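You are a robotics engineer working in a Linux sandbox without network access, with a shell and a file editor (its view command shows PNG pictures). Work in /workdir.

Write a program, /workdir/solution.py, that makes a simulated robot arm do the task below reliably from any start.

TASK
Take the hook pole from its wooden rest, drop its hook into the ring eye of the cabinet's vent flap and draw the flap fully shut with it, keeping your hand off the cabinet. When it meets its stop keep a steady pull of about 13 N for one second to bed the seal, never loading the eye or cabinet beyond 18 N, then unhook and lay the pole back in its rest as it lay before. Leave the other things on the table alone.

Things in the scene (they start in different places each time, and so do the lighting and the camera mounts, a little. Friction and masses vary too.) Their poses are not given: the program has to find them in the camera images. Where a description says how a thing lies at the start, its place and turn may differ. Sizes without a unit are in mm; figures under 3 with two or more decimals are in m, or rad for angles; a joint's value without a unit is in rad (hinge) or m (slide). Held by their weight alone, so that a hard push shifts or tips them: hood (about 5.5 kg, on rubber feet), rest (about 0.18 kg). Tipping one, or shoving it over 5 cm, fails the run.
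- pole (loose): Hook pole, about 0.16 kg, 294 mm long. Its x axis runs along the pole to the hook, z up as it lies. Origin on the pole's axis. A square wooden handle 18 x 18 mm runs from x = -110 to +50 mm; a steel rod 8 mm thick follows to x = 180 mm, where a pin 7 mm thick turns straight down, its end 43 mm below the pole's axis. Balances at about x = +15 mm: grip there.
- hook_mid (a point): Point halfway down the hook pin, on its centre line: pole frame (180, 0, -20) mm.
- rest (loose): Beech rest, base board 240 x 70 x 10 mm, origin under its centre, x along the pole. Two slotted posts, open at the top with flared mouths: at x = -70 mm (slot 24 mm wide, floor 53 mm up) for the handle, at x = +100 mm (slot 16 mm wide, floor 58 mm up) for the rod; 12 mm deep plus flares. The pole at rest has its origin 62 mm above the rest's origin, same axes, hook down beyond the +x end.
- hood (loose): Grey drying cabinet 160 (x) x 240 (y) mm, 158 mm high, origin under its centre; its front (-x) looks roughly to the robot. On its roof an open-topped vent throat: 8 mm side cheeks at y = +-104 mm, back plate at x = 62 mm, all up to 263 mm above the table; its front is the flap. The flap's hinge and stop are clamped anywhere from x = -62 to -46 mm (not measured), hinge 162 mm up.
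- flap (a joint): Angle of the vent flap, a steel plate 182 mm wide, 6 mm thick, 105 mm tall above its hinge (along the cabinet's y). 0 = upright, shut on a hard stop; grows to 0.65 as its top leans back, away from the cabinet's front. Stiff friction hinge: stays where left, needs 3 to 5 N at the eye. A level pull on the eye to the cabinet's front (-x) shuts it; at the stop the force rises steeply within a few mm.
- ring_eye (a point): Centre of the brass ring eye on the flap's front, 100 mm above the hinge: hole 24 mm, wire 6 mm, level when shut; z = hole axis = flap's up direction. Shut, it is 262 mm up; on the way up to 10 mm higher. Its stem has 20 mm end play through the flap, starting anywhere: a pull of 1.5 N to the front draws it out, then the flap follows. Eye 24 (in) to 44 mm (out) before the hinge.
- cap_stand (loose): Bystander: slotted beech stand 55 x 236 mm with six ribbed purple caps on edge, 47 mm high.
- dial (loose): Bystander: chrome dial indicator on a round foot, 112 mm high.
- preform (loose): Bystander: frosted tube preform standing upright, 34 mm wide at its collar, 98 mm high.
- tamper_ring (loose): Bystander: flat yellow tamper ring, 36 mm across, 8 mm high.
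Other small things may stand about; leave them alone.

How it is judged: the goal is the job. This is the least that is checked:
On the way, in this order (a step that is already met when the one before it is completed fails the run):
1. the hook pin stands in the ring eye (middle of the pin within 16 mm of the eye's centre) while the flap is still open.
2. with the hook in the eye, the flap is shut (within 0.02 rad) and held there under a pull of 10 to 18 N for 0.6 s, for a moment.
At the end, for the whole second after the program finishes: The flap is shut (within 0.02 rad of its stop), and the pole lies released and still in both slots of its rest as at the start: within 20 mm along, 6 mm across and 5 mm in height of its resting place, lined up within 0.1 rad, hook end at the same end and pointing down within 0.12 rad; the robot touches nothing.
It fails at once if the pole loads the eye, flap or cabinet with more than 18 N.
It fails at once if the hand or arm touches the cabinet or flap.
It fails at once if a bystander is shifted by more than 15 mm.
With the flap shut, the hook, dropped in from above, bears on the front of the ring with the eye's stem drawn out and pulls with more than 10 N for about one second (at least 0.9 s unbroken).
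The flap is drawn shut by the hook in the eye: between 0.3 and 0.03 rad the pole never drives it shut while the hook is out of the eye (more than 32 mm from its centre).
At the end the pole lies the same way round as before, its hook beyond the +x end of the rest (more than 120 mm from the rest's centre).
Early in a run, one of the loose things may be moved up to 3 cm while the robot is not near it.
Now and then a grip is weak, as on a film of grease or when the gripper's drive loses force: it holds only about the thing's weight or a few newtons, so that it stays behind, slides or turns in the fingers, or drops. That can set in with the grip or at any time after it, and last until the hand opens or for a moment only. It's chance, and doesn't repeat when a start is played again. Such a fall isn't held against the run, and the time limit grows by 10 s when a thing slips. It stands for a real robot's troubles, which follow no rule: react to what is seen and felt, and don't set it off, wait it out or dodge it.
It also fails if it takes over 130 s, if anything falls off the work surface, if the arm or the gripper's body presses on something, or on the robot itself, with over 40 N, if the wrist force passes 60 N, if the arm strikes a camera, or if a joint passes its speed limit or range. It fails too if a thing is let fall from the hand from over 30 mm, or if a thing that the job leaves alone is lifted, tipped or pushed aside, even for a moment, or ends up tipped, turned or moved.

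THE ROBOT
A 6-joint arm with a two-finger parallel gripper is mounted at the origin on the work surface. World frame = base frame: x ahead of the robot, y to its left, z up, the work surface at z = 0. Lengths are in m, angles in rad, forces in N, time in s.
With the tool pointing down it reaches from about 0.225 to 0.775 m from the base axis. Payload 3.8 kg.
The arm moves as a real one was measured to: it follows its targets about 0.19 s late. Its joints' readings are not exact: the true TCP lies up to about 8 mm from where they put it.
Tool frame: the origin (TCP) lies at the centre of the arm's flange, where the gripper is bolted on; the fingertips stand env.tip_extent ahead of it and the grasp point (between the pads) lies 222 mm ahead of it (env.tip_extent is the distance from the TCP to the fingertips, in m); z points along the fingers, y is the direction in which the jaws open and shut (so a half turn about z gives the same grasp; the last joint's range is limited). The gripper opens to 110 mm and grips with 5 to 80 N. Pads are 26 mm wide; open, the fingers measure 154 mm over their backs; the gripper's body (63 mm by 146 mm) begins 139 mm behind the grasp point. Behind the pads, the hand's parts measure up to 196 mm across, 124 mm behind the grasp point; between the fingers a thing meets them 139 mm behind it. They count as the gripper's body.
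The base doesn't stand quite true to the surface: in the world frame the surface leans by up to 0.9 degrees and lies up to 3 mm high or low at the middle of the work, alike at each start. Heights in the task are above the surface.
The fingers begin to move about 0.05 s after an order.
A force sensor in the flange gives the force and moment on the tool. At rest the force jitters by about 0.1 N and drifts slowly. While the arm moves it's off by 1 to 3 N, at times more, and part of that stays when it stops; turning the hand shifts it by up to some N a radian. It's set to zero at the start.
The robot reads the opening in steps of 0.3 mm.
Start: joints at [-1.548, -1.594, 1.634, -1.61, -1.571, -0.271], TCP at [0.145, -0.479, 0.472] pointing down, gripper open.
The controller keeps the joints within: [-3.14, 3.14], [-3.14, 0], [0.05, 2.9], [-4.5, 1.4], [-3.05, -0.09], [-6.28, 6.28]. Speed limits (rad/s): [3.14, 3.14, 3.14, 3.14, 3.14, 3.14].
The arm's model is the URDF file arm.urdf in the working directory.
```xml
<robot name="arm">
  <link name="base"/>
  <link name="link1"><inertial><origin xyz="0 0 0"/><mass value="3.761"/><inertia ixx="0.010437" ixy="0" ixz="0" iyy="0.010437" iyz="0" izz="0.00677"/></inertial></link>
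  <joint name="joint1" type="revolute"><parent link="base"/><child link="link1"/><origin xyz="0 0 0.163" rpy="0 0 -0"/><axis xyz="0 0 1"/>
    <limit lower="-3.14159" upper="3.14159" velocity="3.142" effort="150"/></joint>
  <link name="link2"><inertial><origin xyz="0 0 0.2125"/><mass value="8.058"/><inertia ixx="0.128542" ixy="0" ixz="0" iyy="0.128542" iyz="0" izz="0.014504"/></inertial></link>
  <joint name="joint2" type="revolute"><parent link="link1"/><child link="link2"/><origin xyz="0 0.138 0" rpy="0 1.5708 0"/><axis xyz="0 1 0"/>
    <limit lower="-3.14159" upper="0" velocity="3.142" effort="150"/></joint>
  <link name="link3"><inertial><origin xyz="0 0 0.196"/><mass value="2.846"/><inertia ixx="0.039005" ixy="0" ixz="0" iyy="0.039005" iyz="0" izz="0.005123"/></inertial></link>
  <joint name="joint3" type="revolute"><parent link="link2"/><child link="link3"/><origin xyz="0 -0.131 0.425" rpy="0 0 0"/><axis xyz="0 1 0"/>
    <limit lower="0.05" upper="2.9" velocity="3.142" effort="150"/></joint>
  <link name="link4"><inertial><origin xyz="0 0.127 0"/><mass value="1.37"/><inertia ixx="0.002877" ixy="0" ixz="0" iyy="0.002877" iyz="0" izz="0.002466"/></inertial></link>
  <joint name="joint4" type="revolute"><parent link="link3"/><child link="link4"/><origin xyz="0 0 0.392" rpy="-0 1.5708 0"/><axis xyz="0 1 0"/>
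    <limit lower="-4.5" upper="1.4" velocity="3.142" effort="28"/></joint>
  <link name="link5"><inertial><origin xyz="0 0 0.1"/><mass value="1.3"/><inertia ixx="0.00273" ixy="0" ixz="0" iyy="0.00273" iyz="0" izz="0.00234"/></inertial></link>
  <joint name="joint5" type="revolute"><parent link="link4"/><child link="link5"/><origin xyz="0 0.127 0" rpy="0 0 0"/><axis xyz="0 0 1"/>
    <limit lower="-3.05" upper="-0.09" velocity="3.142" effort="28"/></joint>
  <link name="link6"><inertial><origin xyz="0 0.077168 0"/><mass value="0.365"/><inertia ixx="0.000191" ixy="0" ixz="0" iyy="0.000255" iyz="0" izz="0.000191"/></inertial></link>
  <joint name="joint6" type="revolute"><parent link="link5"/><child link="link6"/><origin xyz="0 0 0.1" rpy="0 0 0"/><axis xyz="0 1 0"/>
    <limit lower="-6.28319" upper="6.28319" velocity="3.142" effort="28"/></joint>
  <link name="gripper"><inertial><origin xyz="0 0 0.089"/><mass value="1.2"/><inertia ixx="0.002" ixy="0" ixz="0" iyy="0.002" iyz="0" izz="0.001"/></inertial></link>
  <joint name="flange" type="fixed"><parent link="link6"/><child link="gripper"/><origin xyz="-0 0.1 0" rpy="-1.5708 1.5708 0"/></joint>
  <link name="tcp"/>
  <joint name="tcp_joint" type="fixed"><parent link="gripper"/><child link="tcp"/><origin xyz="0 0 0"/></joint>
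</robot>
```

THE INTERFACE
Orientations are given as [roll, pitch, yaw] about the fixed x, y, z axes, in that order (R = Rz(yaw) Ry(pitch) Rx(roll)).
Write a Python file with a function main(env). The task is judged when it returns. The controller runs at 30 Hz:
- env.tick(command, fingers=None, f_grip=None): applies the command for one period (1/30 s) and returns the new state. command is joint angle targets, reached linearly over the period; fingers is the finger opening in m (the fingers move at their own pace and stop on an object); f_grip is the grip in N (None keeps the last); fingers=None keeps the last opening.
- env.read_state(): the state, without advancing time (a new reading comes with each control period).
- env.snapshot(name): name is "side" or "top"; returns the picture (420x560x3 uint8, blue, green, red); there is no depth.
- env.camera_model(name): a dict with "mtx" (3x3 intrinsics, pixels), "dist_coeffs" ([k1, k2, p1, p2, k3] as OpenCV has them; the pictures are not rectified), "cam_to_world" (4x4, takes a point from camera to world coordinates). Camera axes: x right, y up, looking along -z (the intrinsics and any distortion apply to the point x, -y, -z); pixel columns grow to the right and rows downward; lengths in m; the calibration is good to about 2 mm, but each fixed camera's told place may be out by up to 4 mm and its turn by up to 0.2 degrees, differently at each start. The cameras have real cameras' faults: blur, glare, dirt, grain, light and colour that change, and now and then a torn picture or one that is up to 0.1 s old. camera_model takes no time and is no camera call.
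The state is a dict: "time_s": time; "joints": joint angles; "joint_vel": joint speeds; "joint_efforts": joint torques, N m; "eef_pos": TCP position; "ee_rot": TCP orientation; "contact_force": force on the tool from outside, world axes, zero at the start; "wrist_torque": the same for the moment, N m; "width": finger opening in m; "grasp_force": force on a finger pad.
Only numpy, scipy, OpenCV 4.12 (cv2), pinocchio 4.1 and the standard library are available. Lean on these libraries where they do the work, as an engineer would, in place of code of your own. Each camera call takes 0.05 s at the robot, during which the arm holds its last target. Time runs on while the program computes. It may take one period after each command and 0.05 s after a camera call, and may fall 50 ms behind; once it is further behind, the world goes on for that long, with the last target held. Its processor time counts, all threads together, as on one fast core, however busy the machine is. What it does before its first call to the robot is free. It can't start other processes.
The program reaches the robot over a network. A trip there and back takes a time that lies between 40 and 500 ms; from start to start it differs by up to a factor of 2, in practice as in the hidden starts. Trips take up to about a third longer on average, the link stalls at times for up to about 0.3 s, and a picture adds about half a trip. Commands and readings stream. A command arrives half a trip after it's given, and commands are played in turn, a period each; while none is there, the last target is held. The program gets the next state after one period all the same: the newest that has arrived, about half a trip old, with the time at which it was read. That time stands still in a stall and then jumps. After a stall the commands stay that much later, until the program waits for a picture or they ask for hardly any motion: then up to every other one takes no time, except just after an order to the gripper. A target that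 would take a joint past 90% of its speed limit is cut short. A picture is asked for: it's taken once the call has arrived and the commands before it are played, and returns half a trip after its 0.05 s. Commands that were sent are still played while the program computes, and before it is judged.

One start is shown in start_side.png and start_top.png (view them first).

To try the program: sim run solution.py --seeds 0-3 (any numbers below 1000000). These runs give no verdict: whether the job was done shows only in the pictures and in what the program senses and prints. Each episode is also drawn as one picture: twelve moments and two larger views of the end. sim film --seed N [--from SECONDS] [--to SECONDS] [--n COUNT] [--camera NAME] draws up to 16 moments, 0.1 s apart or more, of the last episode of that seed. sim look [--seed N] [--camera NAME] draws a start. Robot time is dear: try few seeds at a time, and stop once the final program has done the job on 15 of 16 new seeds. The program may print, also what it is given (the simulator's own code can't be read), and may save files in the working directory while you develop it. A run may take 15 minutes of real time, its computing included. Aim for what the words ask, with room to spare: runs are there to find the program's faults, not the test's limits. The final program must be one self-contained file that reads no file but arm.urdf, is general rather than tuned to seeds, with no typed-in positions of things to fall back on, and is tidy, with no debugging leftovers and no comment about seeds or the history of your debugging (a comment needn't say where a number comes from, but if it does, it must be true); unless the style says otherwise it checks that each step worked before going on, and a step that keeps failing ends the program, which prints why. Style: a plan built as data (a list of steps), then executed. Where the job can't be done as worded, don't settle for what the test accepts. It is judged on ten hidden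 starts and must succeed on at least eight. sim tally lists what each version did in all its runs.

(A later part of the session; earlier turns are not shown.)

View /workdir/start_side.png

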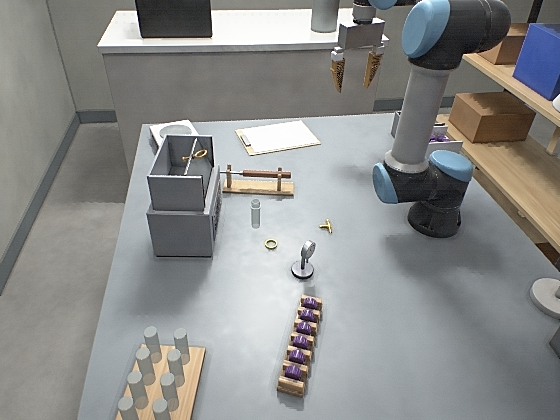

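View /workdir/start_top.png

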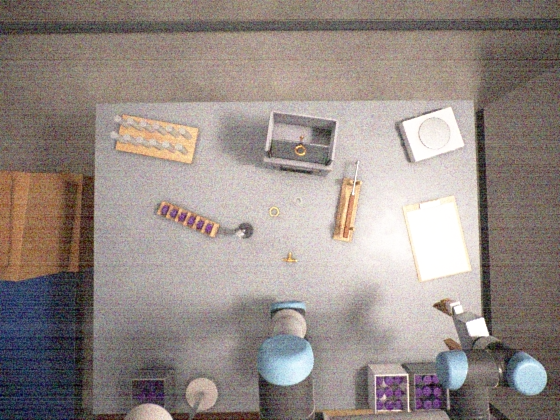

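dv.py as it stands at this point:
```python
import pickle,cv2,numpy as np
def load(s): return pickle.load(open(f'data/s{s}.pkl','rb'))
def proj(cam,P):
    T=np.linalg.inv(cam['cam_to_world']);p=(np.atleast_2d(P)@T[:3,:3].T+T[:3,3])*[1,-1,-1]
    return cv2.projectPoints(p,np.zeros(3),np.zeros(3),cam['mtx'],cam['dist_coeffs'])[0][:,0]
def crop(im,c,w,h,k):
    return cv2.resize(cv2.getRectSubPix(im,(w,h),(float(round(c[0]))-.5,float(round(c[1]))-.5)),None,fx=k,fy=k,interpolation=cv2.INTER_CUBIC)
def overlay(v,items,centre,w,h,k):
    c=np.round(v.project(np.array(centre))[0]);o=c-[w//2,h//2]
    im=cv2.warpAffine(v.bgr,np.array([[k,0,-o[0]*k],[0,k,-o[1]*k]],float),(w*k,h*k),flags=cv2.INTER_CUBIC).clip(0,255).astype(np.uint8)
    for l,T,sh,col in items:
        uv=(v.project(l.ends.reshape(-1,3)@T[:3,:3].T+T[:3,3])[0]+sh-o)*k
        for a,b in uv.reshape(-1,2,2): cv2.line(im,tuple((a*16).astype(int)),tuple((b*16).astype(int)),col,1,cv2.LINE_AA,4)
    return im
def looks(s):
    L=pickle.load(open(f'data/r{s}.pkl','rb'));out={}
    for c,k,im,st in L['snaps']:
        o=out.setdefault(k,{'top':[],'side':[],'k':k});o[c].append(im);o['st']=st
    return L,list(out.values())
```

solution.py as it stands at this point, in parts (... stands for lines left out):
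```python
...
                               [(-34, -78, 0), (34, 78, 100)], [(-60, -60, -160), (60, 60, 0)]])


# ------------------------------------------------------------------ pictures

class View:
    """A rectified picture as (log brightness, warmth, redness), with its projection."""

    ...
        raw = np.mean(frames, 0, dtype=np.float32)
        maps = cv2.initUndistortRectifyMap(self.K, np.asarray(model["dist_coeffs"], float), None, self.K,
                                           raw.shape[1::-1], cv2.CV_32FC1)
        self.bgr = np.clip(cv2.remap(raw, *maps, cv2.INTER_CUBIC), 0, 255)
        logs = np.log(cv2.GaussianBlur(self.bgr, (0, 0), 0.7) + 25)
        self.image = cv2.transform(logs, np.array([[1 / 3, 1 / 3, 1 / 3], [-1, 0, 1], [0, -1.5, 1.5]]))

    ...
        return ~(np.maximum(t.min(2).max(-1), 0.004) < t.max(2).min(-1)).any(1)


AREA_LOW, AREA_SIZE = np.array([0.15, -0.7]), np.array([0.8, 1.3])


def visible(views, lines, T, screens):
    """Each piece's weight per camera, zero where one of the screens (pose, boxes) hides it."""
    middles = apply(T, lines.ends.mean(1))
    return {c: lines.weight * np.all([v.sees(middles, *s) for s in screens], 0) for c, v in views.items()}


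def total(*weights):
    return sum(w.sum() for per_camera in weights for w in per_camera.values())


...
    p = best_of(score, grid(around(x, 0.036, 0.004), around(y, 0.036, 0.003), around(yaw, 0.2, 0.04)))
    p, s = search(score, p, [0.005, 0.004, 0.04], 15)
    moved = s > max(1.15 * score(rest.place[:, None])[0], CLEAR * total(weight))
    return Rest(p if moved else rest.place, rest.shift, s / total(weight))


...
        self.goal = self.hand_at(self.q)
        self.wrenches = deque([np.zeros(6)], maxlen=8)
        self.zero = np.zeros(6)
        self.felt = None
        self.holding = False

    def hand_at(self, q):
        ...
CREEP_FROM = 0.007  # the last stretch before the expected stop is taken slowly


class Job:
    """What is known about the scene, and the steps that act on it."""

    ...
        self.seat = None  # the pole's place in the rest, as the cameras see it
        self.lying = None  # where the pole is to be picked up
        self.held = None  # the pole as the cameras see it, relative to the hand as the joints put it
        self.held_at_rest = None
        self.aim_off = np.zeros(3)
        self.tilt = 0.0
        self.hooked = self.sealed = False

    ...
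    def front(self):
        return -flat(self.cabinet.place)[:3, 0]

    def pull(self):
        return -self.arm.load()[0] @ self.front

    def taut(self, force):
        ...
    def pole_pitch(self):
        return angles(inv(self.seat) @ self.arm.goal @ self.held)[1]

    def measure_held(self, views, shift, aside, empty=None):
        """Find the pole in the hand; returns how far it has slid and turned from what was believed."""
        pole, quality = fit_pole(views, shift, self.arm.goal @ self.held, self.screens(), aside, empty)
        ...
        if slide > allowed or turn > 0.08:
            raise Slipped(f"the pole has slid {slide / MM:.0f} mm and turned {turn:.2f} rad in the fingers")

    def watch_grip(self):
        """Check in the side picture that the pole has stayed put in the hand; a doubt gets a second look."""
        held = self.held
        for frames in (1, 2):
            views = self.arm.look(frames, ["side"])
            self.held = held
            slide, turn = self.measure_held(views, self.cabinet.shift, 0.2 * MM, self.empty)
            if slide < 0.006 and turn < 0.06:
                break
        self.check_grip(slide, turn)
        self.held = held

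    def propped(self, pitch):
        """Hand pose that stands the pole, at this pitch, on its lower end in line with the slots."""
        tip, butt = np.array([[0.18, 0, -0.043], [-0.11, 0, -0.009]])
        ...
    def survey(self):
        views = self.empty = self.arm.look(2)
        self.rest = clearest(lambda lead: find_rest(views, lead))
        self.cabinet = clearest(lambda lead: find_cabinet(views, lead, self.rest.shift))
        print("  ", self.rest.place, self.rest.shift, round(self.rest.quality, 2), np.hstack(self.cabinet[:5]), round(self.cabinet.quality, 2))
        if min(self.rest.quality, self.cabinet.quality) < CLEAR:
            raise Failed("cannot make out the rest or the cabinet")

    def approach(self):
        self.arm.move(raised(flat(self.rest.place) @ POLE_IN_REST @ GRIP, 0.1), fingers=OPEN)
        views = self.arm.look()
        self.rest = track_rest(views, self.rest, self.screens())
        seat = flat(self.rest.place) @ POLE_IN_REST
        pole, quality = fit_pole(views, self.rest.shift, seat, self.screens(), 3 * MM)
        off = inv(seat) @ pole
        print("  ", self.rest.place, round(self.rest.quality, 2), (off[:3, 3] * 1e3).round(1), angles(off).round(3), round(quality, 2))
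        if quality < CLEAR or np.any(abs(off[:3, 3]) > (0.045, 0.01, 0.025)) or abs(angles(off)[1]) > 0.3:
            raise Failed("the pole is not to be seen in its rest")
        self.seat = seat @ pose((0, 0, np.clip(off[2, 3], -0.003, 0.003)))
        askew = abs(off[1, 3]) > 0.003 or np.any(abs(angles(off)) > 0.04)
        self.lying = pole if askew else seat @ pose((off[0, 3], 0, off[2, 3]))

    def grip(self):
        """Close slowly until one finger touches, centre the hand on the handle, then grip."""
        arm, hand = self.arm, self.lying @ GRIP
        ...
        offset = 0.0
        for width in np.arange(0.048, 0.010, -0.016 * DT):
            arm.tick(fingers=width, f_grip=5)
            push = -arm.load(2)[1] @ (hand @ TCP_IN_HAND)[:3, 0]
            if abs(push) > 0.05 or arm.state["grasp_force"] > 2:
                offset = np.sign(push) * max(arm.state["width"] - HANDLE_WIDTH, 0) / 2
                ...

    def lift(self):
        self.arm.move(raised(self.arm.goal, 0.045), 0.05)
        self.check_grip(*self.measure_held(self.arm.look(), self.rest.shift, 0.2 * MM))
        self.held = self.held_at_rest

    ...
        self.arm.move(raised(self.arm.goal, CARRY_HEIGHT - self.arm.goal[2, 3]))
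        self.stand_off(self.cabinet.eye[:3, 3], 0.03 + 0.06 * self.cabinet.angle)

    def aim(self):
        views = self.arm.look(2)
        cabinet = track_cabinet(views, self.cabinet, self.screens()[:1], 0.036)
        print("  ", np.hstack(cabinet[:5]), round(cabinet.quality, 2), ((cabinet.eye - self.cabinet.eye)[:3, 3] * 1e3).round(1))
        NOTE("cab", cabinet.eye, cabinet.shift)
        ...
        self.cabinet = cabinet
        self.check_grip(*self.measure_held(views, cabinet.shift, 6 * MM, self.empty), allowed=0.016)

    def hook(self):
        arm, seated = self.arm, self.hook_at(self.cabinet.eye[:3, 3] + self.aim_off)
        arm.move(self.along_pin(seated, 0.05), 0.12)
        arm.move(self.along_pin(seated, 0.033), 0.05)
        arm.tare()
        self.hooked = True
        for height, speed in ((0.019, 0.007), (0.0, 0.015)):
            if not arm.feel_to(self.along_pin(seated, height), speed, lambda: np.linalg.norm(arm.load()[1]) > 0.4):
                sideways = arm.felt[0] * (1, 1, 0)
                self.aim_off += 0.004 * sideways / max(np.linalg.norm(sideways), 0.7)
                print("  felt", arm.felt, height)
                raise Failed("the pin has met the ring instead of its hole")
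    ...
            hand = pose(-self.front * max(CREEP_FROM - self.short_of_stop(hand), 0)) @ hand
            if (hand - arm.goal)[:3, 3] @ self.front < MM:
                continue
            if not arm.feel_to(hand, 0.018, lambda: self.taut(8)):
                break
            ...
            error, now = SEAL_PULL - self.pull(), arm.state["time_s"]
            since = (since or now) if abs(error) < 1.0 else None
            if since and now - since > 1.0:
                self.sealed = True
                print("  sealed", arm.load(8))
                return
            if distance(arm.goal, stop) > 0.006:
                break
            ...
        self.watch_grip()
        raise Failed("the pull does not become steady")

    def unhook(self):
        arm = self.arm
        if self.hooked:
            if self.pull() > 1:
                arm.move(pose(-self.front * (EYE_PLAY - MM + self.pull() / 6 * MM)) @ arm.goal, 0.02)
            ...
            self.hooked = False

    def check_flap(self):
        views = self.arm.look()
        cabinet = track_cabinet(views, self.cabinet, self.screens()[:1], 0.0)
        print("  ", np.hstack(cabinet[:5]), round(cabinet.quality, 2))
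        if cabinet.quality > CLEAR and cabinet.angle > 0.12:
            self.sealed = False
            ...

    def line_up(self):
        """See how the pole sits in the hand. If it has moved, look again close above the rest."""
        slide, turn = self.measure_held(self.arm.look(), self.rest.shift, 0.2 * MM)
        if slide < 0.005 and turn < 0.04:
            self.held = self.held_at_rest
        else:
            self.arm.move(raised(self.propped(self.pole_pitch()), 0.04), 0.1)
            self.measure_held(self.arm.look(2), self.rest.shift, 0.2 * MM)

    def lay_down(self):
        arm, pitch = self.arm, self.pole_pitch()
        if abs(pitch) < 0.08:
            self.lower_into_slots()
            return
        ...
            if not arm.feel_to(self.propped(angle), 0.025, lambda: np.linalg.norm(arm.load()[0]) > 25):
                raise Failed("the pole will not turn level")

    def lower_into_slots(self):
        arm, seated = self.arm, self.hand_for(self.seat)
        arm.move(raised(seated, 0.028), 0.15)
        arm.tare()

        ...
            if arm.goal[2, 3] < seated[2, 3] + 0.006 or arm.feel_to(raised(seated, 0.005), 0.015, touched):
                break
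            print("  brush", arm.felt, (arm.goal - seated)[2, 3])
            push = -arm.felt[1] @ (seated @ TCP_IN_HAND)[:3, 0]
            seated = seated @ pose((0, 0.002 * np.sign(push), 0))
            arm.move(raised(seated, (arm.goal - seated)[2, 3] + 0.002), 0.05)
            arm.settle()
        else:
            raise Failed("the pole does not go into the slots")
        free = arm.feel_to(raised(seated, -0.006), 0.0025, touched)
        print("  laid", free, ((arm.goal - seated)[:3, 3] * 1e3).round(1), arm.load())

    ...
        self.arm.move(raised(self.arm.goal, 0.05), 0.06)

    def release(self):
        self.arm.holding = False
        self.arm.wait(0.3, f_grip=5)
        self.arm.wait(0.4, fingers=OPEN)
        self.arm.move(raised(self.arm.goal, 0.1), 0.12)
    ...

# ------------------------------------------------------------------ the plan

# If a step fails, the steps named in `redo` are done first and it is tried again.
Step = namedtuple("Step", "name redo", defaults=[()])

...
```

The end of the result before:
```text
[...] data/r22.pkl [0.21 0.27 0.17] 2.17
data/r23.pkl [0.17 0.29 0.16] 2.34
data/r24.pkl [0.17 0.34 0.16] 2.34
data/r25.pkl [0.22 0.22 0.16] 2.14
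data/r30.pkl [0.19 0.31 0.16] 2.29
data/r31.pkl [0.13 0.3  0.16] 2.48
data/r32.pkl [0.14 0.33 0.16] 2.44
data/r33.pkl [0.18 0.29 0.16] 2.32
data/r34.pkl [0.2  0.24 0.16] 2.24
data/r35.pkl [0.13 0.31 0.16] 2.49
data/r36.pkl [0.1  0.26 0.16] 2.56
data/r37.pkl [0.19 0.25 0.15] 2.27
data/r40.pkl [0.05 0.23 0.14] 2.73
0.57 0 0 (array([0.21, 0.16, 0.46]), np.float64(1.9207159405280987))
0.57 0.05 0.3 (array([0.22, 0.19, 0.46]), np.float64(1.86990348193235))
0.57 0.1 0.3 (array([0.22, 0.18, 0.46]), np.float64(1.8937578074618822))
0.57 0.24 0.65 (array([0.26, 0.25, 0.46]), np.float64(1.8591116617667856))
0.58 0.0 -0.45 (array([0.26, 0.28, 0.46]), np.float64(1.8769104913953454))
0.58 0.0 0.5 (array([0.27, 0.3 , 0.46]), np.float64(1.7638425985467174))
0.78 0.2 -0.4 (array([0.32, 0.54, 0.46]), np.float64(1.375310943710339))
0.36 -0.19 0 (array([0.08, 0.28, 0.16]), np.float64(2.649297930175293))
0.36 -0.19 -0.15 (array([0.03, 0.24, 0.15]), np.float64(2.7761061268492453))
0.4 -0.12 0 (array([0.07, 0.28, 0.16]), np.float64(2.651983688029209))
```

```bash
cd /workdir; cp solution.py v3.py; python3 - <<'E'
import re
s=open('solution.py').read()
def rep(a,b):
    global s
    assert s.count(a)==1,(s.count(a),a); s=s.replace(a,b)
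def block(a,b,new):
    global s
    i=s.index(a);j=s.index(b,i) if b else len(s);s=s[:i]+new+s[j:]
s=re.sub(r'(?m)^ +(print\("  |NOTE\().*\n','',s)
rep("self.bgr = np.clip","bgr = np.clip");rep("GaussianBlur(self.bgr","GaussianBlur(bgr")
rep('''AREA_LOW, AREA_SIZE = np.array([0.15, -0.7]), np.array([0.8, 1.3])


''','')
rep('''class View:''','''AREA_LOW, AREA_SIZE = np.array([0.15, -0.7]), np.array([0.8, 1.3])  # the part of the table that is searched


class View:''')
rep("------------ pictures\n\n","------------ pictures\n\n")
rep('''def total(*weights):
    return sum(w.sum() for per_camera in weights for w in per_camera.values())''','''def total(weight):
    return sum(w.sum() for w in weight.values())''')
rep('''    return Rest(p if moved else rest.place, rest.shift, s / total(weight))''','''    return rest._replace(place=p) if moved else rest''')
rep('''        self.felt = None
''','''        self.felt = None  # the load that last stopped feel_to
''')
rep('''        self.held_at_rest = None
        self.aim_off = np.zeros(3)
''','''        self.held_at_rest = None  # the same, as it was gripped
        self.aim_off = np.zeros(3)  # correction of the aim, learnt by touching the ring
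''')
rep('''    def measure_held(''','''    def follow_rest(self, views):
        before, self.rest = self.rest, track_rest(views, self.rest, self.screens())
        self.seat = flat(self.rest.place) @ inv(flat(before.place)) @ self.seat

    def measure_held(''')
rep('''            raise Failed("cannot make out the rest or the cabinet")
''','''            raise Failed("cannot make out the rest or the cabinet")
        self.seat = flat(self.rest.place) @ POLE_IN_REST
''')
block("    def approach","    def grip(self)",'''    def approach(self):
        """Hover over the pole and look again, as things may have been moved."""
        self.arm.move(raised(self.seat @ GRIP, 0.1), fingers=OPEN)
        views = self.arm.look()
        self.follow_rest(views)
        nominal = flat(self.rest.place) @ POLE_IN_REST
        pole, quality = fit_pole(views, self.rest.shift, nominal, self.screens(), 3 * MM)
        off = inv(nominal) @ pole
        if quality < CLEAR or np.any(abs(off[:3, 3]) > (0.045, 0.01, 0.025)) or abs(angles(off)[1]) > 0.3:
            raise Failed("the pole is not to be seen in its rest")
        self.seat = raised(nominal, np.clip(off[2, 3], -0.003, 0.003))
        askew = abs(off[1, 3]) > 0.003 or np.any(abs(angles(off)) > 0.04)
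        self.lying = pole if askew else nominal @ pose((off[0, 3], 0, off[2, 3]))

''')
block("    def watch_grip","    def propped",'''    def watch_grip(self):
        """Check in a side picture that the pole has stayed put in the hand; a doubt gets a closer look."""
        held = self.held
        try:
            self.check_grip(*self.measure_held(self.arm.look(1, ["side"]), self.cabinet.shift, empty=self.empty))
        except Dropped:
            raise
        except Failed:
            self.held = held
            self.check_grip(*self.measure_held(self.arm.look(2), self.cabinet.shift, empty=self.empty))
        self.held = held

''')
rep("def measure_held(self, views, shift, aside, empty=None):","def measure_held(self, views, shift, aside=0.2 * MM, empty=None):")
rep('''        slide, turn = self.measure_held(self.arm.look(), self.rest.shift, 0.2 * MM)
''','''        views = self.arm.look()
        self.follow_rest(views)
        slide, turn = self.measure_held(views, self.rest.shift)
''')
s=s.replace("self.rest.shift, 0.2 * MM)","self.rest.shift)")
rep('''            push = -arm.load(2)[1] @ (hand @ TCP_IN_HAND)[:3, 0]''','''            push = sideways(hand, arm.load(2)[1])''')
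rep('''            push = -arm.felt[1] @ (seated @ TCP_IN_HAND)[:3, 0]
            seated = seated @ pose((0, 0.002 * np.sign(push), 0))''','''            seated = seated @ pose((0, 0.002 * np.sign(sideways(seated, arm.felt[1])), 0))''')
rep('''                sideways = arm.felt[0] * (1, 1, 0)
                self.aim_off += 0.004 * sideways / max(np.linalg.norm(sideways), 0.7)''','''                push = arm.felt[0] * (1, 1, 0)
                self.aim_off += 0.004 * push / max(np.linalg.norm(push), 0.7)''')
rep('''class Job:''','''def sideways(hand, moment):
    """The part of the wrist moment that a push on the fingers along the hand's +y makes."""
    return -moment @ (hand @ TCP_IN_HAND)[:3, 0]


class Job:''')
rep("        free = arm.feel_to(","        arm.feel_to(")
rep("        self.arm.holding = False\n","        self.arm.holding = self.hooked = False\n")
rep('''                self.sealed = True
''','''                self.sealed = True
                print(f"         held {-arm.load(8)[0] @ self.front:.1f} N for one second")
''')
rep('''    def hook(self):
''','''    def hook(self):
        """Lower the pin along its own axis, slowest where its tip passes the ring."""
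''')
rep('''    def aim(self):
''','''    def aim(self):
        """Find eye and hook in the same pictures."""
''')
rep('''    def unhook(self):
''','''    def unhook(self):
        """Ease the pin back to the middle of the hole and lift it out."""
''')
rep('''    def lay_down(self):
''','''    def lay_down(self):
        """Lower the pole into the slots; one that has turned in the fingers is swung level about its lower end."""
''')
rep('''    def lower_into_slots(self):
''','''    def lower_into_slots(self):
        """Go down until the slots' floors are felt, giving way sideways to a flare that is brushed."""
''')
rep("def pull(self):\n","def pull(self):\n")
block("# If a step fails, the steps",None,'''TAKE = [Job.approach, Job.grip, Job.lift]
SHUT = [Job.carry_to_eye, Job.aim, Job.hook, Job.draw, Job.seal, Job.unhook, Job.check_flap]
PUT_BACK = [Job.carry_back, Job.line_up, Job.lay_down, Job.release]
PLAN = [Job.survey, *TAKE, *SHUT, *PUT_BACK, Job.check_pole]

# What is done before a failed step is tried again.
BEFORE_RETRY = {
    Job.grip: [Job.approach],
    Job.lift: [*PUT_BACK, Job.approach, Job.grip],
    Job.hook: [Job.unhook, Job.aim],
    Job.draw: [Job.unhook, Job.aim, Job.hook],
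    Job.seal: [Job.unhook, Job.aim, Job.hook, Job.draw],
    Job.check_flap: [Job.aim, Job.hook, Job.draw, Job.seal, Job.unhook],
    Job.lay_down: [Job.rise, Job.line_up],
    Job.check_pole: [*TAKE, *PUT_BACK],
}
TRIES = 4


def replan(job, step, error, todo):
    """The steps to do after a failure. A bad grip is mended by taking the pole from its rest anew."""
    anew = [*TAKE, *([] if job.sealed else SHUT), *PUT_BACK, Job.check_pole]
    if isinstance(error, Dropped):
        return [Job.release, *anew]
    if isinstance(error, Slipped):
        return [Job.unhook, *PUT_BACK, *([Job.check_pole] if job.sealed else anew)]
    return [*BEFORE_RETRY.get(step, []), step, *todo]


def main(env):
    job, todo, failures = Job(env), list(PLAN), Counter()
    while todo:
        step = todo.pop(0)
        print(f"{job.arm.state['time_s']:5.1f} s  {step.__name__}")
        try:
            step(job)
        except Failed as error:
            print(f"         failed: {error}")
            failures[step] += 1
            if failures[step] == TRIES:
                print(f"Giving up: {step.__name__} keeps failing: {error}.")
                return
            todo = replan(job, step, error, todo)
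    print("Done: the flap is shut and the pole is back in its rest.")
''')
open('solution.py','w').write(s)
E
cat > t12.py <<'E'
from dv import *; from solution import *
np.set_printoptions(precision=1,suppress=True,linewidth=200)
class Env:
    def read_state(s): return {'joints':np.zeros(6)}
A=Arm(Env())
for s in (11,30,31,32,33,34,35,36,37,40):
    L,K=looks(s);V={c:View(L['cam'][c],K[0][c]) for c in CAMERAS};R=find_rest(V,'top');C=find_cabinet(V,'top',R.shift);o=[]
    for k in K[1:]:
        hand=A.hand_at(L['ticks'][k['k']-1][0])
        if not k['top'] or hand[1,3]>-.1: continue
        V={c:View(L['cam'][c],k[c]) for c in CAMERAS};sc=[(hand@TCP_IN_HAND,GRIPPER_BOXES),(flat(C.place),HOOD_BOXES)]
        a=track_rest(V,R,sc);b=track_rest(V,R._replace(place=R.place+[.02,-.018,.05]),sc)
        o.append('%.1f/%.1f'%(np.linalg.norm((a.place-R.place)[:2])*1e3,np.linalg.norm((b.place-R.place)[:2])*1e3))
    print(s,o)
E
python3 t12.py; cat solution.py; awk 'length>120' solution.py
```

```text
11 ['0.0/4.1', '0.0/4.4']
30 ['0.0/0.9', '0.0/3.6', '0.0/1.2', '0.0/0.4']
31 ['0.0/2.7', '0.0/1.9', '0.0/4.4', '0.0/3.7']
32 ['0.0/1.8', '0.0/1.9', '0.0/1.0', '0.0/0.6', '0.0/1.6']
33 ['0.0/2.1', '0.0/2.5', '0.0/3.0', '0.0/2.6', '0.0/1.9']
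34 ['0.0/4.3', '0.0/6.4', '0.0/3.1', '0.0/2.9']
35 ['0.0/2.9', '0.0/2.8', '0.0/3.3', '0.0/2.9']
36 ['0.0/2.3', '0.0/2.8', '0.0/2.7', '0.0/2.1']
37 ['0.0/2.2', '0.0/6.0', '0.0/1.4', '0.0/2.9']
40 ['0.0/2.8', '0.0/2.3', '0.0/2.8', '0.0/3.4', '0.0/2.8', '0.0/2.2', '0.0/2.5', '0.0/2.6']
"""Shut a cabinet's vent flap with a hook pole, then lay the pole back in its rest.

Things are found by fitting line models to the pictures of both cameras. The pole in the hand is
found the same way, so the errors of the cameras and of the arm cancel where hook meets eye.
The job is the list PLAN at the end of the file; main() works through it.
"""
from collections import Counter, deque, namedtuple

import cv2
import numpy as np
import pinocchio as pin
from scipy.optimize import differential_evolution
from scipy.spatial.transform import Rotation, Slerp

MM = 1e-3
DT = 1 / 30
CAMERAS = ("top", "side")


class Failed(Exception):
    """A step did not work."""


class Slipped(Failed):
    """The grip is weak, or the pole has moved in the fingers."""


class Dropped(Failed):
    """The pole is no longer in the fingers."""


# ------------------------------------------------------------------ geometry

inv = np.linalg.inv


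def pose(xyz=(0, 0, 0), roll=0.0, pitch=0.0, yaw=0.0):
    """4x4 transform; arrays of n values give a stack of n transforms."""
    x, y, z, roll, pitch, yaw = np.broadcast_arrays(*xyz, roll, pitch, yaw)
    T = np.zeros(x.shape + (4, 4))
    T[..., :3, :3] = Rotation.from_euler("xyz", np.stack([roll, pitch, yaw], -1)).as_matrix()
    T[..., :3, 3] = np.stack([x, y, z], -1)
    T[..., 3, 3] = 1
    return T


def flat(p):
    """Pose on the table from (x, y, yaw, ...)."""
    return pose((p[0], p[1], 0), yaw=p[2])


def raised(T, height):
    return pose((0, 0, height)) @ T


def angles(T):
    return Rotation.from_matrix(T[:3, :3]).as_euler("xyz")


def distance(A, B):
    return np.linalg.norm(A[:3, 3] - B[:3, 3])


def apply(T, points):
    origin = T[:3, 3] if T.ndim == 2 else T[:, None, :3, 3]
    return np.asarray(points) @ np.swapaxes(T[..., :3, :3], -1, -2) + origin


def flap_pose(hood, hinge, angle):
    return hood @ pose((hinge, 0, 0.162), pitch=angle)


def eye_pose(flap, stem):
    return flap @ pose((-stem, 0, 0.1))


POLE_IN_REST = pose((0, 0, 0.062))
HOOK = pose((0.18, 0, -0.02))
HANDLE_WIDTH = 0.018
HINGE_RANGE = (-0.062, -0.046)
STEM_RANGE = (0.024, 0.044)
EYE_HEIGHT = 0.265
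EYE_PLAY = 0.0085  # from the eye's centre to the pin's, with the pin against the wire

# The hand frame lies at the grasp point and has the axes of the held pole. The gripper leans back
# in it, which keeps the wrist out of the top camera's view of the rod and the eye.
GRIP = pose((0.015, 0, -0.012))
TCP_IN_HAND = pose(pitch=-0.5) @ pose((0, 0, 0.222), roll=np.pi, yaw=np.pi)


# ------------------------------------------------------------------ line models (mm)

# What sets a line off from its surroundings: weights of (brightness, warmth, redness).
ANY, BRIGHT, DARK = (0, 0, 0), (1, 0, 0), (-1, 0, 0)
WARM, BRASS, BROWN = (0, 1, 0), (0.4, 1, 0), (-0.2, 0.6, 0.8)


class Lines:
    """Straight features of a rigid thing, cut into short pieces.

    A row is (from, to, width, tint, weight): an edge if its width is 0, else a stripe.
    """

    def __init__(self, rows, piece, solid=False):
        self.solid = solid
        pieces = []
        for a, b, *looks in rows:
            cuts = np.linspace(a, b, int(np.ceil(np.linalg.norm(np.subtract(b, a)) / piece)) + 1)
            pieces += [(ends, *looks) for ends in zip(cuts, cuts[1:])]
        ends, width, tint, self.weight = (np.array(column, float) for column in zip(*pieces))
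        self.ends, self.width, self.tint = ends * MM, width * MM, tint.astype(np.float32)

    def seen_width(self, camera):
        """Width of each piece from this viewpoint: the square handle looks wider across its corners."""
        y, z = np.abs(camera[1:])
        return np.where(np.isclose(self.width, HANDLE_WIDTH), (y + z) / np.hypot(y, z), 1) * self.width


def chain(corners, *looks):
    return [(a, b, *looks) for a, b in zip(corners, corners[1:])]


def rectangle(x, y, z):
    return [(x, y, z), (x, -y, z), (-x, -y, z), (-x, y, z), (x, y, z)]


def rim(grow):
    x, y = 62 + grow, 104 + grow
    return [(-64, y, 263), (x, y, 263), (x, -y, 263), (-64, -y, 263)]


HOOD = Lines(chain(rim(0), 8, BRIGHT, 0.6) + chain(rim(4), 0, ANY, 0.6) + chain(rim(-4), 0, ANY, 0.6)
             + chain(rectangle(80, 120, 158), 0, ANY, 0.4)
             + [((x, y, 0), (x, y, 158), 0, ANY, 0.4) for x in (-80, 80) for y in (-120, 120)]
             + [((x, y, 158), (x, y, 263), 0, ANY, 0.4) for x in (-65, 66) for y in (-108, 108)], 45)
FLAP = Lines([((0, -85, 105), (0, -12, 105), 6, ANY, 1), ((0, 12, 105), (0, 85, 105), 6, ANY, 1),
              ((-3, -85, 0), (-3, 85, 0), 0, ANY, 0.5), ((-3, -91, 15), (-3, -91, 105), 0, ANY, 0.7)], 32)
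STOP = Lines([((-5, -95, 25), (-5, -95, 97), 6, DARK, 1.2)], 25)
EYE = Lines(chain([(15.3 * np.cos(a), 15.3 * np.sin(a), 0) for a in np.linspace(0, 2 * np.pi, 13)], 6, BRASS, 1)
            + [((18, 0, 0), (50, 0, 0), 6, BRASS, 1)], 16)
REST = Lines(chain(rectangle(120, 35, 5), 0, WARM, 1), 32)
POLE = Lines([((-110, 0, 0), (50, 0, 0), 18, BROWN, 1), ((58, 0, 0), (180, 0, 0), 8, ANY, 1),
              ((180, 0, -4), (180, 0, -43), 7, ANY, 1.5)]
             + [((x, -7, z), (x, 7, z), 0, ANY, 0.8) for x in (-110, 50) for z in (-4, 4)]
             + [((x, 0, -8), (x, 0, 8), 0, ANY, 1.6) for x in (-110, 50)], 21, solid=True)

# Boxes (low corner, high corner) that block the view; the gripper's are in the tool frame.
HOOD_BOXES = MM * np.array([[(-79, -119, 0), (79, 119, 157)], [(59, -107, 0), (65, 107, 262)],
                            [(-64, 101, 0), (65, 107, 262)], [(-64, -107, 0), (65, -101, 262)]])
GRIPPER_BOXES = MM * np.array([[(-16, -24, 180), (16, 24, 243)], [(-18, -55, 90), (18, 55, 180)],
                               [(-34, -78, 0), (34, 78, 100)], [(-60, -60, -160), (60, 60, 0)]])


# ------------------------------------------------------------------ pictures

AREA_LOW, AREA_SIZE = np.array([0.15, -0.7]), np.array([0.8, 1.3])  # the part of the table that is searched


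class View:
    """A rectified picture as (log brightness, warmth, redness), with its projection."""

    def __init__(self, model, frames):
        self.K = np.asarray(model["mtx"], float)
        to_world = np.asarray(model["cam_to_world"], float)
        self.position = to_world[:3, 3]
        self.P = self.K @ np.diag([1.0, -1, -1]) @ inv(to_world)[:3]
        raw = np.mean(frames, 0, dtype=np.float32)
        maps = cv2.initUndistortRectifyMap(self.K, np.asarray(model["dist_coeffs"], float), None, self.K,
                                           raw.shape[1::-1], cv2.CV_32FC1)
        bgr = np.clip(cv2.remap(raw, *maps, cv2.INTER_CUBIC), 0, 255)
        logs = np.log(cv2.GaussianBlur(bgr, (0, 0), 0.7) + 25)
        self.image = cv2.transform(logs, np.array([[1 / 3, 1 / 3, 1 / 3], [-1, 0, 1], [0, -1.5, 1.5]]))

    def project(self, points):
        h = points @ self.P[:, :3].T + self.P[:, 3]
        return h[..., :2] / h[..., 2:], h[..., 2]

    def warmth_plan(self, z, step):
        """Warmth laid onto the work area at height z: columns along x, rows along y."""
        H = self.P @ np.array([[step, 0, AREA_LOW[0]], [0, step, AREA_LOW[1]], [0, 0, z], [0, 0, 1]])
        return cv2.warpPerspective(self.image[..., 1], H, tuple((AREA_SIZE / step).astype(int)),
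                                   flags=cv2.INTER_LINEAR | cv2.WARP_INVERSE_MAP, borderMode=cv2.BORDER_REPLICATE)

    def response(self, lines, T, shift=(0, 0), image=None):
        """How clearly each piece of the model shows, for each of the poses T."""
        image = self.image if image is None else image
        uv, depth = self.project(apply(T, lines.ends.reshape(-1, 3)))
        uv = (uv + np.expand_dims(shift, -2)).astype(np.float32)
        start, run = uv[:, 0::2], uv[:, 1::2] - uv[:, 0::2]
        length = np.linalg.norm(run, axis=-1) + 1e-6
        normal = run[..., ::-1] * np.float32([-1, 1]) / length[..., None]
        width = lines.seen_width(apply(inv(T[0]), self.position))
        half = (width / 2 * self.K[0, 0] / depth[:, 0::2]).astype(np.float32)[..., None]

        def strip(offset):
            base = start + offset * normal
            return sum(cv2.remap(image, base + t * run, None, cv2.INTER_LINEAR, borderMode=cv2.BORDER_REPLICATE)
                       for t in (0.1, 0.3, 0.5, 0.7, 0.9)) / 5

        def clearness(step):
            contrast = np.where(lines.tint.any(1), (step * lines.tint).sum(-1), np.linalg.norm(step, axis=-1))
            return contrast / np.sqrt(np.abs(contrast) + 0.03)

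        left, right, core = strip(half + 1.2), strip(-half - 1.2), np.maximum(half - 1.0, 0)
        inner_left, inner_right = strip(core), strip(-core)
        edge = clearness((left - right) / 2)
        if lines.solid:  # both outlines count alike, so that a highlight does not draw the fit aside
            stripe = (clearness(inner_left - left) + clearness(inner_right - right) - np.abs(edge)) / 2
        else:
            stripe = clearness((inner_left + inner_right - left - right) / 2)
        return np.where(lines.width > 0, stripe, edge) * np.minimum(length / 3, 1)

    def sees(self, points, T, boxes):
        """Which of the points are not hidden by the boxes of a thing at T."""
        p, camera = apply(inv(T), points)[:, None, None], apply(inv(T), self.position)
        t = (boxes - p) / (camera - p + 1e-12)
        return ~(np.maximum(t.min(2).max(-1), 0.004) < t.max(2).min(-1)).any(1)


def visible(views, lines, T, screens):
    """Each piece's weight per camera, zero where one of the screens (pose, boxes) hides it."""
    middles = apply(T, lines.ends.mean(1))
    return {c: lines.weight * np.all([v.sees(middles, *s) for s in screens], 0) for c, v in views.items()}


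def total(weight):
    return sum(w.sum() for w in weight.values())


def match(views, shift, lines, T, weight=None, empty=None):
    """How well a model fits both views at each of the poses T.

    shift (pixels) brings the side camera into agreement with the top one. Given views of the scene
    without the thing (empty), only lines that were not there before count.
    """
    score = 0
    for c, view in views.items():
        offset = shift if c == "side" else (0, 0)
        r = view.response(lines, T, offset)
        if empty:
            r = np.minimum(r, view.response(lines, T, offset, view.image - empty[c].image))
        score = score + r @ (weight[c] if weight else lines.weight)
    return score


def search(score, centre, reach, rounds, crowd=14):
    """The parameters within centre +- reach that score highest, and their score."""
    centre, reach = np.asarray(centre, float), np.asarray(reach, float)
    best = differential_evolution(lambda p: -score(p), list(zip(centre - reach, centre + reach)), x0=centre,
                                  vectorized=True, updating="deferred", popsize=crowd, maxiter=rounds, tol=1e-4,
                                  mutation=(0.4, 0.8), recombination=0.85, polish=False, seed=0)
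    return best.x, -best.fun


def best_of(score, candidates):
    return candidates[:, score(candidates).argmax()]


def grid(*axes):
    return np.array([g.ravel() for g in np.meshgrid(*axes)])


def around(centre, reach, step):
    return centre + step * np.arange(-round(reach / step), round(reach / step) + 1)


def peaks(score, count, spacing):
    score = score.copy()
    for _ in range(count):
        at = cv2.minMaxLoc(score)[3]
        yield at
        cv2.circle(score, at, spacing, -1e9, -1)


def mean_of(mask):
    return mask / mask.sum()


# ------------------------------------------------------------------ finding things

CLEAR, SURE = 0.10, 0.22  # qualities of a fit: enough to act on, enough to search no further

Rest = namedtuple("Rest", "place shift quality")
Cabinet = namedtuple("Cabinet", "place shift hinge angle stem eye quality")


def board_spots(view):
    """Likely (x, y, yaw) of a wooden board of the rest's size."""
    step = 5 * MM
    warmth = view.warmth_plan(0.01, step)
    y, x = np.mgrid[-30:31, -30:31] * step
    yaws = np.arange(0, np.pi, np.pi / 36)
    maps = []
    for c, s in zip(np.cos(yaws), np.sin(yaws)):
        gap = np.maximum(abs(x * c + y * s) - 0.12, abs(y * c - x * s) - 0.035)
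        maps.append(cv2.filter2D(warmth, -1, mean_of(gap < 0) - mean_of((gap > 0.004) & (gap < 0.02))))
    return [(*(AREA_LOW + np.array(at) * step), yaws[np.argmax([m[at[::-1]] for m in maps])])
            for at in peaks(np.max(maps, 0), 4, 20)]


def find_rest(views, lead):
    """The rest with the pole in it, from anywhere in the work area; the lead camera offers the spots."""
    def score(p, views=views):
        return match(views, p[3:].T, REST, flat(p)) + match(views, p[3:].T, POLE, flat(p) @ POLE_IN_REST)

    shifts = around(0, 6, 0.75)
    found = []
    for x, y, yaw in board_spots(views[lead]):
        yaws = np.r_[around(yaw, 0.06, 0.03), around(yaw - np.pi, 0.06, 0.03)]
        p = best_of(lambda p: score(p, {lead: views[lead]}),
                    grid(around(x, 0.009, 0.003), around(y, 0.009, 0.003), yaws, 0, 0))
        found.append(best_of(score, grid(*p[:3], shifts, shifts)))
    p, s = search(lambda p: score(p) - 0.01 * (p[3:] ** 2).sum(0), best_of(score, np.array(found).T),
                  [0.006, 0.006, 0.04, 2, 2], 30)
    return Rest(p[:3], p[3:], s / (2 * (REST.weight.sum() + POLE.weight.sum())))


def track_rest(views, rest, screens):
    """The rest's board, which may have been moved a few centimetres."""
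    weight = visible(views, REST, flat(rest.place), screens)

    def score(p):
        return match(views, rest.shift, REST, flat(p), weight)

    x, y, yaw = rest.place
    p = best_of(score, grid(around(x, 0.036, 0.004), around(y, 0.036, 0.003), around(yaw, 0.2, 0.04)))
    p, s = search(score, p, [0.005, 0.004, 0.04], 15)
    moved = s > max(1.15 * score(rest.place[:, None])[0], CLEAR * total(weight))
    return rest._replace(place=p) if moved else rest


def ring_spots(view):
    """Likely (x, y) of a brass ring at the eye's height."""
    step = 2 * MM
    warmth = view.warmth_plan(EYE_HEIGHT, step)
    y, x = np.mgrid[-13:14, -13:14] * step
    r, sector = np.hypot(x, y), np.arctan2(y, x) // (np.pi / 3) % 6
    wire, outside, hole = abs(r - 0.014) < 0.003, abs(r - 0.023) < 0.003, r < 0.006
    arcs = [cv2.filter2D(warmth, -1, mean_of(wire & (sector == k)) - 0.7 * mean_of(outside & (sector == k))
                         - 0.3 * mean_of(hole)) for k in range(6)]
    score = np.sort(arcs, 0)[:3].mean(0)
    rows, columns = np.indices(score.shape) * step
< truncated lines 353-593 >
...=self.cabinet.place[2]) @ inv(HOOK))

    def along_pin(self, hand, height):
        return hand @ self.held @ pose((0, 0, height)) @ inv(self.held)

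    @property
    def front(self):
        return -flat(self.cabinet.place)[:3, 0]

    def pull(self):
        return -self.arm.load()[0] @ self.front

    def taut(self, force):
        self.check_grip()
        return self.pull() > force

    def bearing_on_eye(self, angle):
        """Hand pose with the pin against the front of the drawn-out eye, at this angle of the flap."""
        c = self.cabinet
        start = eye_pose(flap_pose(flat(c.place), c.hinge, c.angle), c.stem)
        end = eye_pose(flap_pose(flat(c.place), c.hinge, angle), STEM_RANGE[1] + EYE_PLAY)
        return self.hook_at((c.eye + end - start)[:3, 3] + self.aim_off)

    def short_of_stop(self, hand):
        return (self.bearing_on_eye(0) - hand)[:3, 3] @ self.front

    def pole_pitch(self):
        return angles(inv(self.seat) @ self.arm.goal @ self.held)[1]

    def follow_rest(self, views):
        before, self.rest = self.rest, track_rest(views, self.rest, self.screens())
        self.seat = flat(self.rest.place) @ inv(flat(before.place)) @ self.seat

    def measure_held(self, views, shift, aside=0.2 * MM, empty=None):
        """Find the pole in the hand; returns how far it has slid and turned from what was believed."""
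        pole, quality = fit_pole(views, shift, self.arm.goal @ self.held, self.screens(), aside, empty)
        held = inv(self.arm.goal) @ pole
        change = inv(self.held @ GRIP) @ held @ GRIP
        if quality < CLEAR:
            raise Failed("cannot make out the pole in the hand")
        self.held = held
        return np.hypot(change[0, 3], change[2, 3]), abs(angles(change)[1])

    def check_grip(self, slide=0.0, turn=0.0, allowed=0.007):
        if self.arm.state["grasp_force"] < GRIP_FORCE / 3:
            raise Slipped("the grip has lost its force")
        if slide > allowed or turn > 0.08:
            raise Slipped(f"the pole has slid {slide / MM:.0f} mm and turned {turn:.2f} rad in the fingers")

    def watch_grip(self):
        """Check in a side picture that the pole has stayed put in the hand; a doubt gets a closer look."""
        held = self.held
        try:
            self.check_grip(*self.measure_held(self.arm.look(1, ["side"]), self.cabinet.shift, empty=self.empty))
        except Dropped:
            raise
        except Failed:
            self.held = held
            self.check_grip(*self.measure_held(self.arm.look(2), self.cabinet.shift, empty=self.empty))
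        self.held = held

    def propped(self, pitch):
        """Hand pose that stands the pole, at this pitch, on its lower end in line with the slots."""
        tip, butt = np.array([[0.18, 0, -0.043], [-0.11, 0, -0.009]])
        end = np.array([tip[0] if pitch > 0 else butt[0], 0, 0])
        pole = pose(end, pitch=pitch) @ pose(-end)
        ends_sink = [-0.062 - apply(pole, tip)[2], -0.052 - apply(pole, butt)[2]]
        slots_sink = [(x - end[0]) * np.tan(pitch) for x in (-0.07, 0.1)]
        hand = self.hand_for(self.seat @ raised(pole, max(ends_sink + slots_sink)))
        lean = angles(inv(self.seat) @ hand)[1]
        return hand @ pose(pitch=np.clip(lean, -0.15, 0.5) - lean)  # beyond this the pole turns in the fingers

    # Steps

    def survey(self):
        views = self.empty = self.arm.look(2)
        self.rest = clearest(lambda lead: find_rest(views, lead))
        self.cabinet = clearest(lambda lead: find_cabinet(views, lead, self.rest.shift))
        if min(self.rest.quality, self.cabinet.quality) < CLEAR:
            raise Failed("cannot make out the rest or the cabinet")
        self.seat = flat(self.rest.place) @ POLE_IN_REST

    def approach(self):
        """Hover over the pole and look again, as things may have been moved."""
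        self.arm.move(raised(self.seat @ GRIP, 0.1), fingers=OPEN)
        views = self.arm.look()
        self.follow_rest(views)
        nominal = flat(self.rest.place) @ POLE_IN_REST
        pole, quality = fit_pole(views, self.rest.shift, nominal, self.screens(), 3 * MM)
        off = inv(nominal) @ pole
        if quality < CLEAR or np.any(abs(off[:3, 3]) > (0.045, 0.01, 0.025)) or abs(angles(off)[1]) > 0.3:
            raise Failed("the pole is not to be seen in its rest")
        self.seat = raised(nominal, np.clip(off[2, 3], -0.003, 0.003))
        askew = abs(off[1, 3]) > 0.003 or np.any(abs(angles(off)) > 0.04)
        self.lying = pole if askew else nominal @ pose((off[0, 3], 0, off[2, 3]))

    def grip(self):
        """Close slowly until one finger touches, centre the hand on the handle, then grip."""
        arm, hand = self.arm, self.lying @ GRIP
        arm.move(raised(hand, 0.04), fingers=OPEN)
        arm.move(hand, 0.06, fingers=0.048)
        arm.tare()
        offset = 0.0
        for width in np.arange(0.048, 0.010, -0.016 * DT):
            arm.tick(fingers=width, f_grip=5)
            push = sideways(hand, arm.load(2)[1])
            if abs(push) > 0.05 or arm.state["grasp_force"] > 2:
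                offset = np.sign(push) * max(arm.state["width"] - HANDLE_WIDTH, 0) / 2
                break
        arm.move(hand @ pose((0, offset, 0)), 0.05, fingers=max(arm.state["width"], HANDLE_WIDTH + 0.004))
        arm.wait(0.2)
        arm.wait(0.2, fingers=0.0, f_grip=10)
        arm.wait_for(lambda: arm.state["grasp_force"] > GRIP_FORCE / 2, 1.2, f_grip=GRIP_FORCE)
        if not 0.011 < arm.state["width"] < 0.022 or arm.state["grasp_force"] < GRIP_FORCE / 2:
            arm.wait(0.5, fingers=OPEN)
            raise Failed("the fingers have no firm hold of the handle")
        arm.holding = True
        self.held = self.held_at_rest = inv(arm.goal) @ self.lying

    def lift(self):
        self.arm.move(raised(self.arm.goal, 0.045), 0.05)
        self.check_grip(*self.measure_held(self.arm.look(), self.rest.shift))
        self.held = self.held_at_rest

    def stand_off(self, eye, gap):
        """Hold the hook above and in front of the eye, where both cameras see the two apart."""
        self.arm.move(self.hook_at(eye + gap * self.front + (0, 0, 0.055)))

    def carry_to_eye(self):
        self.tilt = 0.35 * self.cabinet.angle
        self.arm.move(raised(self.arm.goal, CARRY_HEIGHT - self.arm.goal[2, 3]))
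        self.stand_off(self.cabinet.eye[:3, 3], 0.03 + 0.06 * self.cabinet.angle)

    def aim(self):
        """Find eye and hook in the same pictures."""
        views = self.arm.look(2)
        cabinet = track_cabinet(views, self.cabinet, self.screens()[:1], 0.036)
        if cabinet.quality < CLEAR:
            raise Failed("cannot make out the eye")
        self.cabinet = cabinet
        self.check_grip(*self.measure_held(views, cabinet.shift, 6 * MM, self.empty), allowed=0.016)

    def hook(self):
        """Lower the pin along its own axis, slowest where its tip passes the ring."""
        arm, seated = self.arm, self.hook_at(self.cabinet.eye[:3, 3] + self.aim_off)
        arm.move(self.along_pin(seated, 0.05), 0.12)
        arm.move(self.along_pin(seated, 0.033), 0.05)
        arm.tare()
        self.hooked = True
        for height, speed in ((0.019, 0.007), (0.0, 0.015)):
            if not arm.feel_to(self.along_pin(seated, height), speed, lambda: np.linalg.norm(arm.load()[1]) > 0.4):
                push = arm.felt[0] * (1, 1, 0)
                self.aim_off += 0.004 * push / max(np.linalg.norm(push), 0.7)
                raise Failed("the pin has met the ring instead of its hole")

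    def draw(self):
        """Draw out the stem and bring the flap near its stop, watching that the pole stays put in the hand."""
        arm, opening = self.arm, self.cabinet.angle
        for leg, angle in enumerate(np.linspace(opening, CREEP_FROM / 0.1, int(max(opening, 0) / 0.17) + 2)):
            hand = self.bearing_on_eye(angle)
            hand = pose(-self.front * max(CREEP_FROM - self.short_of_stop(hand), 0)) @ hand
            if (hand - arm.goal)[:3, 3] @ self.front < MM:
                continue
            if not arm.feel_to(hand, 0.018, lambda: self.taut(8)):
                break
            if leg > 0:
                self.watch_grip()
                if self.pull() < 0.8 and opening - angle > 0.1:
                    raise Failed("the hook draws nothing")

    def seal(self):
        """Creep to the stop, slacken to zero the force reading, then hold the steady pull."""
        arm = self.arm
        limit = pose(self.front * 0.01) @ self.bearing_on_eye(0)
        if arm.feel_to(limit, 0.0017, lambda: self.taut(7)):
            self.watch_grip()
            raise Failed("no stop is felt")
        stop = arm.goal
        arm.move(pose(-self.front * 0.004) @ stop, 0.02)
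        arm.tare()
        arm.move(pose(self.front * 0.7 * MM) @ stop, 0.01)
        arm.settle()
        since = now = None
        for _ in range(round(10 / DT)):
            stale = arm.state["time_s"] == now
            error, now = SEAL_PULL - self.pull(), arm.state["time_s"]
            since = (since or now) if abs(error) < 1.0 else None
            if since and now - since > 1.0:
                self.sealed = True
                print(f"         held {-arm.load(8)[0] @ self.front:.1f} N for one second")
                return
            if distance(arm.goal, stop) > 0.006:
                break
            arm.tick(None if stale else pose(self.front * error * 0.11 * MM * DT) @ arm.goal)
        self.watch_grip()
        raise Failed("the pull does not become steady")

    def unhook(self):
        """Ease the pin back to the middle of the hole and lift it out."""
        arm = self.arm
        if self.hooked:
            if self.pull() > 1:
                arm.move(pose(-self.front * (EYE_PLAY - MM + self.pull() / 6 * MM)) @ arm.goal, 0.02)
            pin_was = (arm.goal @ self.held @ HOOK)[:3, 3]
            arm.move(self.along_pin(arm.goal, 0.055), 0.04)
            self.stand_off(pin_was, 0.03)
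            self.hooked = False

    def check_flap(self):
        views = self.arm.look()
        cabinet = track_cabinet(views, self.cabinet, self.screens()[:1], 0.0)
        if cabinet.quality > CLEAR and cabinet.angle > 0.12:
            self.sealed = False
            raise Failed("the flap stands open")

    def carry_back(self):
        self.held = self.held_at_rest
        if distance(self.arm.goal, self.seat) > 0.1:
            self.arm.move(self.hand_for(raised(self.seat, CARRY_HEIGHT - self.seat[2, 3])))
            self.arm.move(self.hand_for(raised(self.seat, 0.2)))

    def line_up(self):
        """See how the pole sits in the hand. If it has moved, look again close above the rest."""
        views = self.arm.look()
        self.follow_rest(views)
        slide, turn = self.measure_held(views, self.rest.shift)
        if slide < 0.005 and turn < 0.04:
            self.held = self.held_at_rest
        else:
            self.arm.move(raised(self.propped(self.pole_pitch()), 0.04), 0.1)
            self.measure_held(self.arm.look(2), self.rest.shift)

    def lay_down(self):
        """Lower the pole into the slots; one that has turned in the fingers is swung level about its lower end."""
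        arm, pitch = self.arm, self.pole_pitch()
        if abs(pitch) < 0.08:
            self.lower_into_slots()
            return
        arm.tare()
        for angle in np.linspace(pitch, 0, int(abs(pitch) / 0.15) + 2):
            if not arm.feel_to(self.propped(angle), 0.025, lambda: np.linalg.norm(arm.load()[0]) > 25):
                raise Failed("the pole will not turn level")

    def lower_into_slots(self):
        """Go down until the slots' floors are felt, giving way sideways to a flare that is brushed."""
        arm, seated = self.arm, self.hand_for(self.seat)
        arm.move(raised(seated, 0.028), 0.15)
        arm.tare()

        def touched():
            force, moment = arm.load()
            return force[2] > 3 or np.linalg.norm(moment) > 0.25

        for _ in range(5):
            if arm.goal[2, 3] < seated[2, 3] + 0.006 or arm.feel_to(raised(seated, 0.005), 0.015, touched):
                break
            seated = seated @ pose((0, 0.002 * np.sign(sideways(seated, arm.felt[1])), 0))
            arm.move(raised(seated, (arm.goal - seated)[2, 3] + 0.002), 0.05)
            arm.settle()
        else:
            raise Failed("the pole does not go into the slots")
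        arm.feel_to(raised(seated, -0.006), 0.0025, touched)

    def rise(self):
        self.arm.move(raised(self.arm.goal, 0.05), 0.06)

    def release(self):
        self.arm.holding = self.hooked = False
        self.arm.wait(0.3, f_grip=5)
        self.arm.wait(0.4, fingers=OPEN)
        self.arm.move(raised(self.arm.goal, 0.1), 0.12)

    def check_pole(self):
        views = self.arm.look()
        pole, quality = fit_pole(views, self.rest.shift, self.seat, self.screens(), 3 * MM)
        off = inv(self.seat) @ pole
        if quality < CLEAR or np.any(abs(off[:3, 3]) > (0.012, 0.006, 0.006)) or np.any(abs(angles(off)) > 0.06):
            raise Failed("the pole does not lie in its rest as it did")


# ------------------------------------------------------------------ the plan

TAKE = [Job.approach, Job.grip, Job.lift]
SHUT = [Job.carry_to_eye, Job.aim, Job.hook, Job.draw, Job.seal, Job.unhook, Job.check_flap]
PUT_BACK = [Job.carry_back, Job.line_up, Job.lay_down, Job.release]
PLAN = [Job.survey, *TAKE, *SHUT, *PUT_BACK, Job.check_pole]

# What is done before a failed step is tried again.
BEFORE_RETRY = {
    Job.grip: [Job.approach],
    Job.lift: [*PUT_BACK, Job.approach, Job.grip],
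    Job.hook: [Job.unhook, Job.aim],
    Job.draw: [Job.unhook, Job.aim, Job.hook],
    Job.seal: [Job.unhook, Job.aim, Job.hook, Job.draw],
    Job.check_flap: [Job.aim, Job.hook, Job.draw, Job.seal, Job.unhook],
    Job.lay_down: [Job.rise, Job.line_up],
    Job.check_pole: [*TAKE, *PUT_BACK],
}
TRIES = 4


def replan(job, step, error, todo):
    """The steps to do after a failure. A bad grip is mended by taking the pole from its rest anew."""
    anew = [*TAKE, *([] if job.sealed else SHUT), *PUT_BACK, Job.check_pole]
    if isinstance(error, Dropped):
        return [Job.release, *anew]
    if isinstance(error, Slipped):
        return [Job.unhook, *PUT_BACK, *([Job.check_pole] if job.sealed else anew)]
    return [*BEFORE_RETRY.get(step, []), step, *todo]


def main(env):
    job, todo, failures = Job(env), list(PLAN), Counter()
    while todo:
        step = todo.pop(0)
        print(f"{job.arm.state['time_s']:5.1f} s  {step.__name__}")
        try:
            step(job)
        except Failed as error:
            print(f"         failed: {error}")
            failures[step] += 1
            if failures[step] == TRIES:
                print(f"Giving up: {step.__name__} keeps failing: {error}.")
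                return
            todo = replan(job, step, error, todo)
    print("Done: the flap is shut and the pole is back in its rest.")
```

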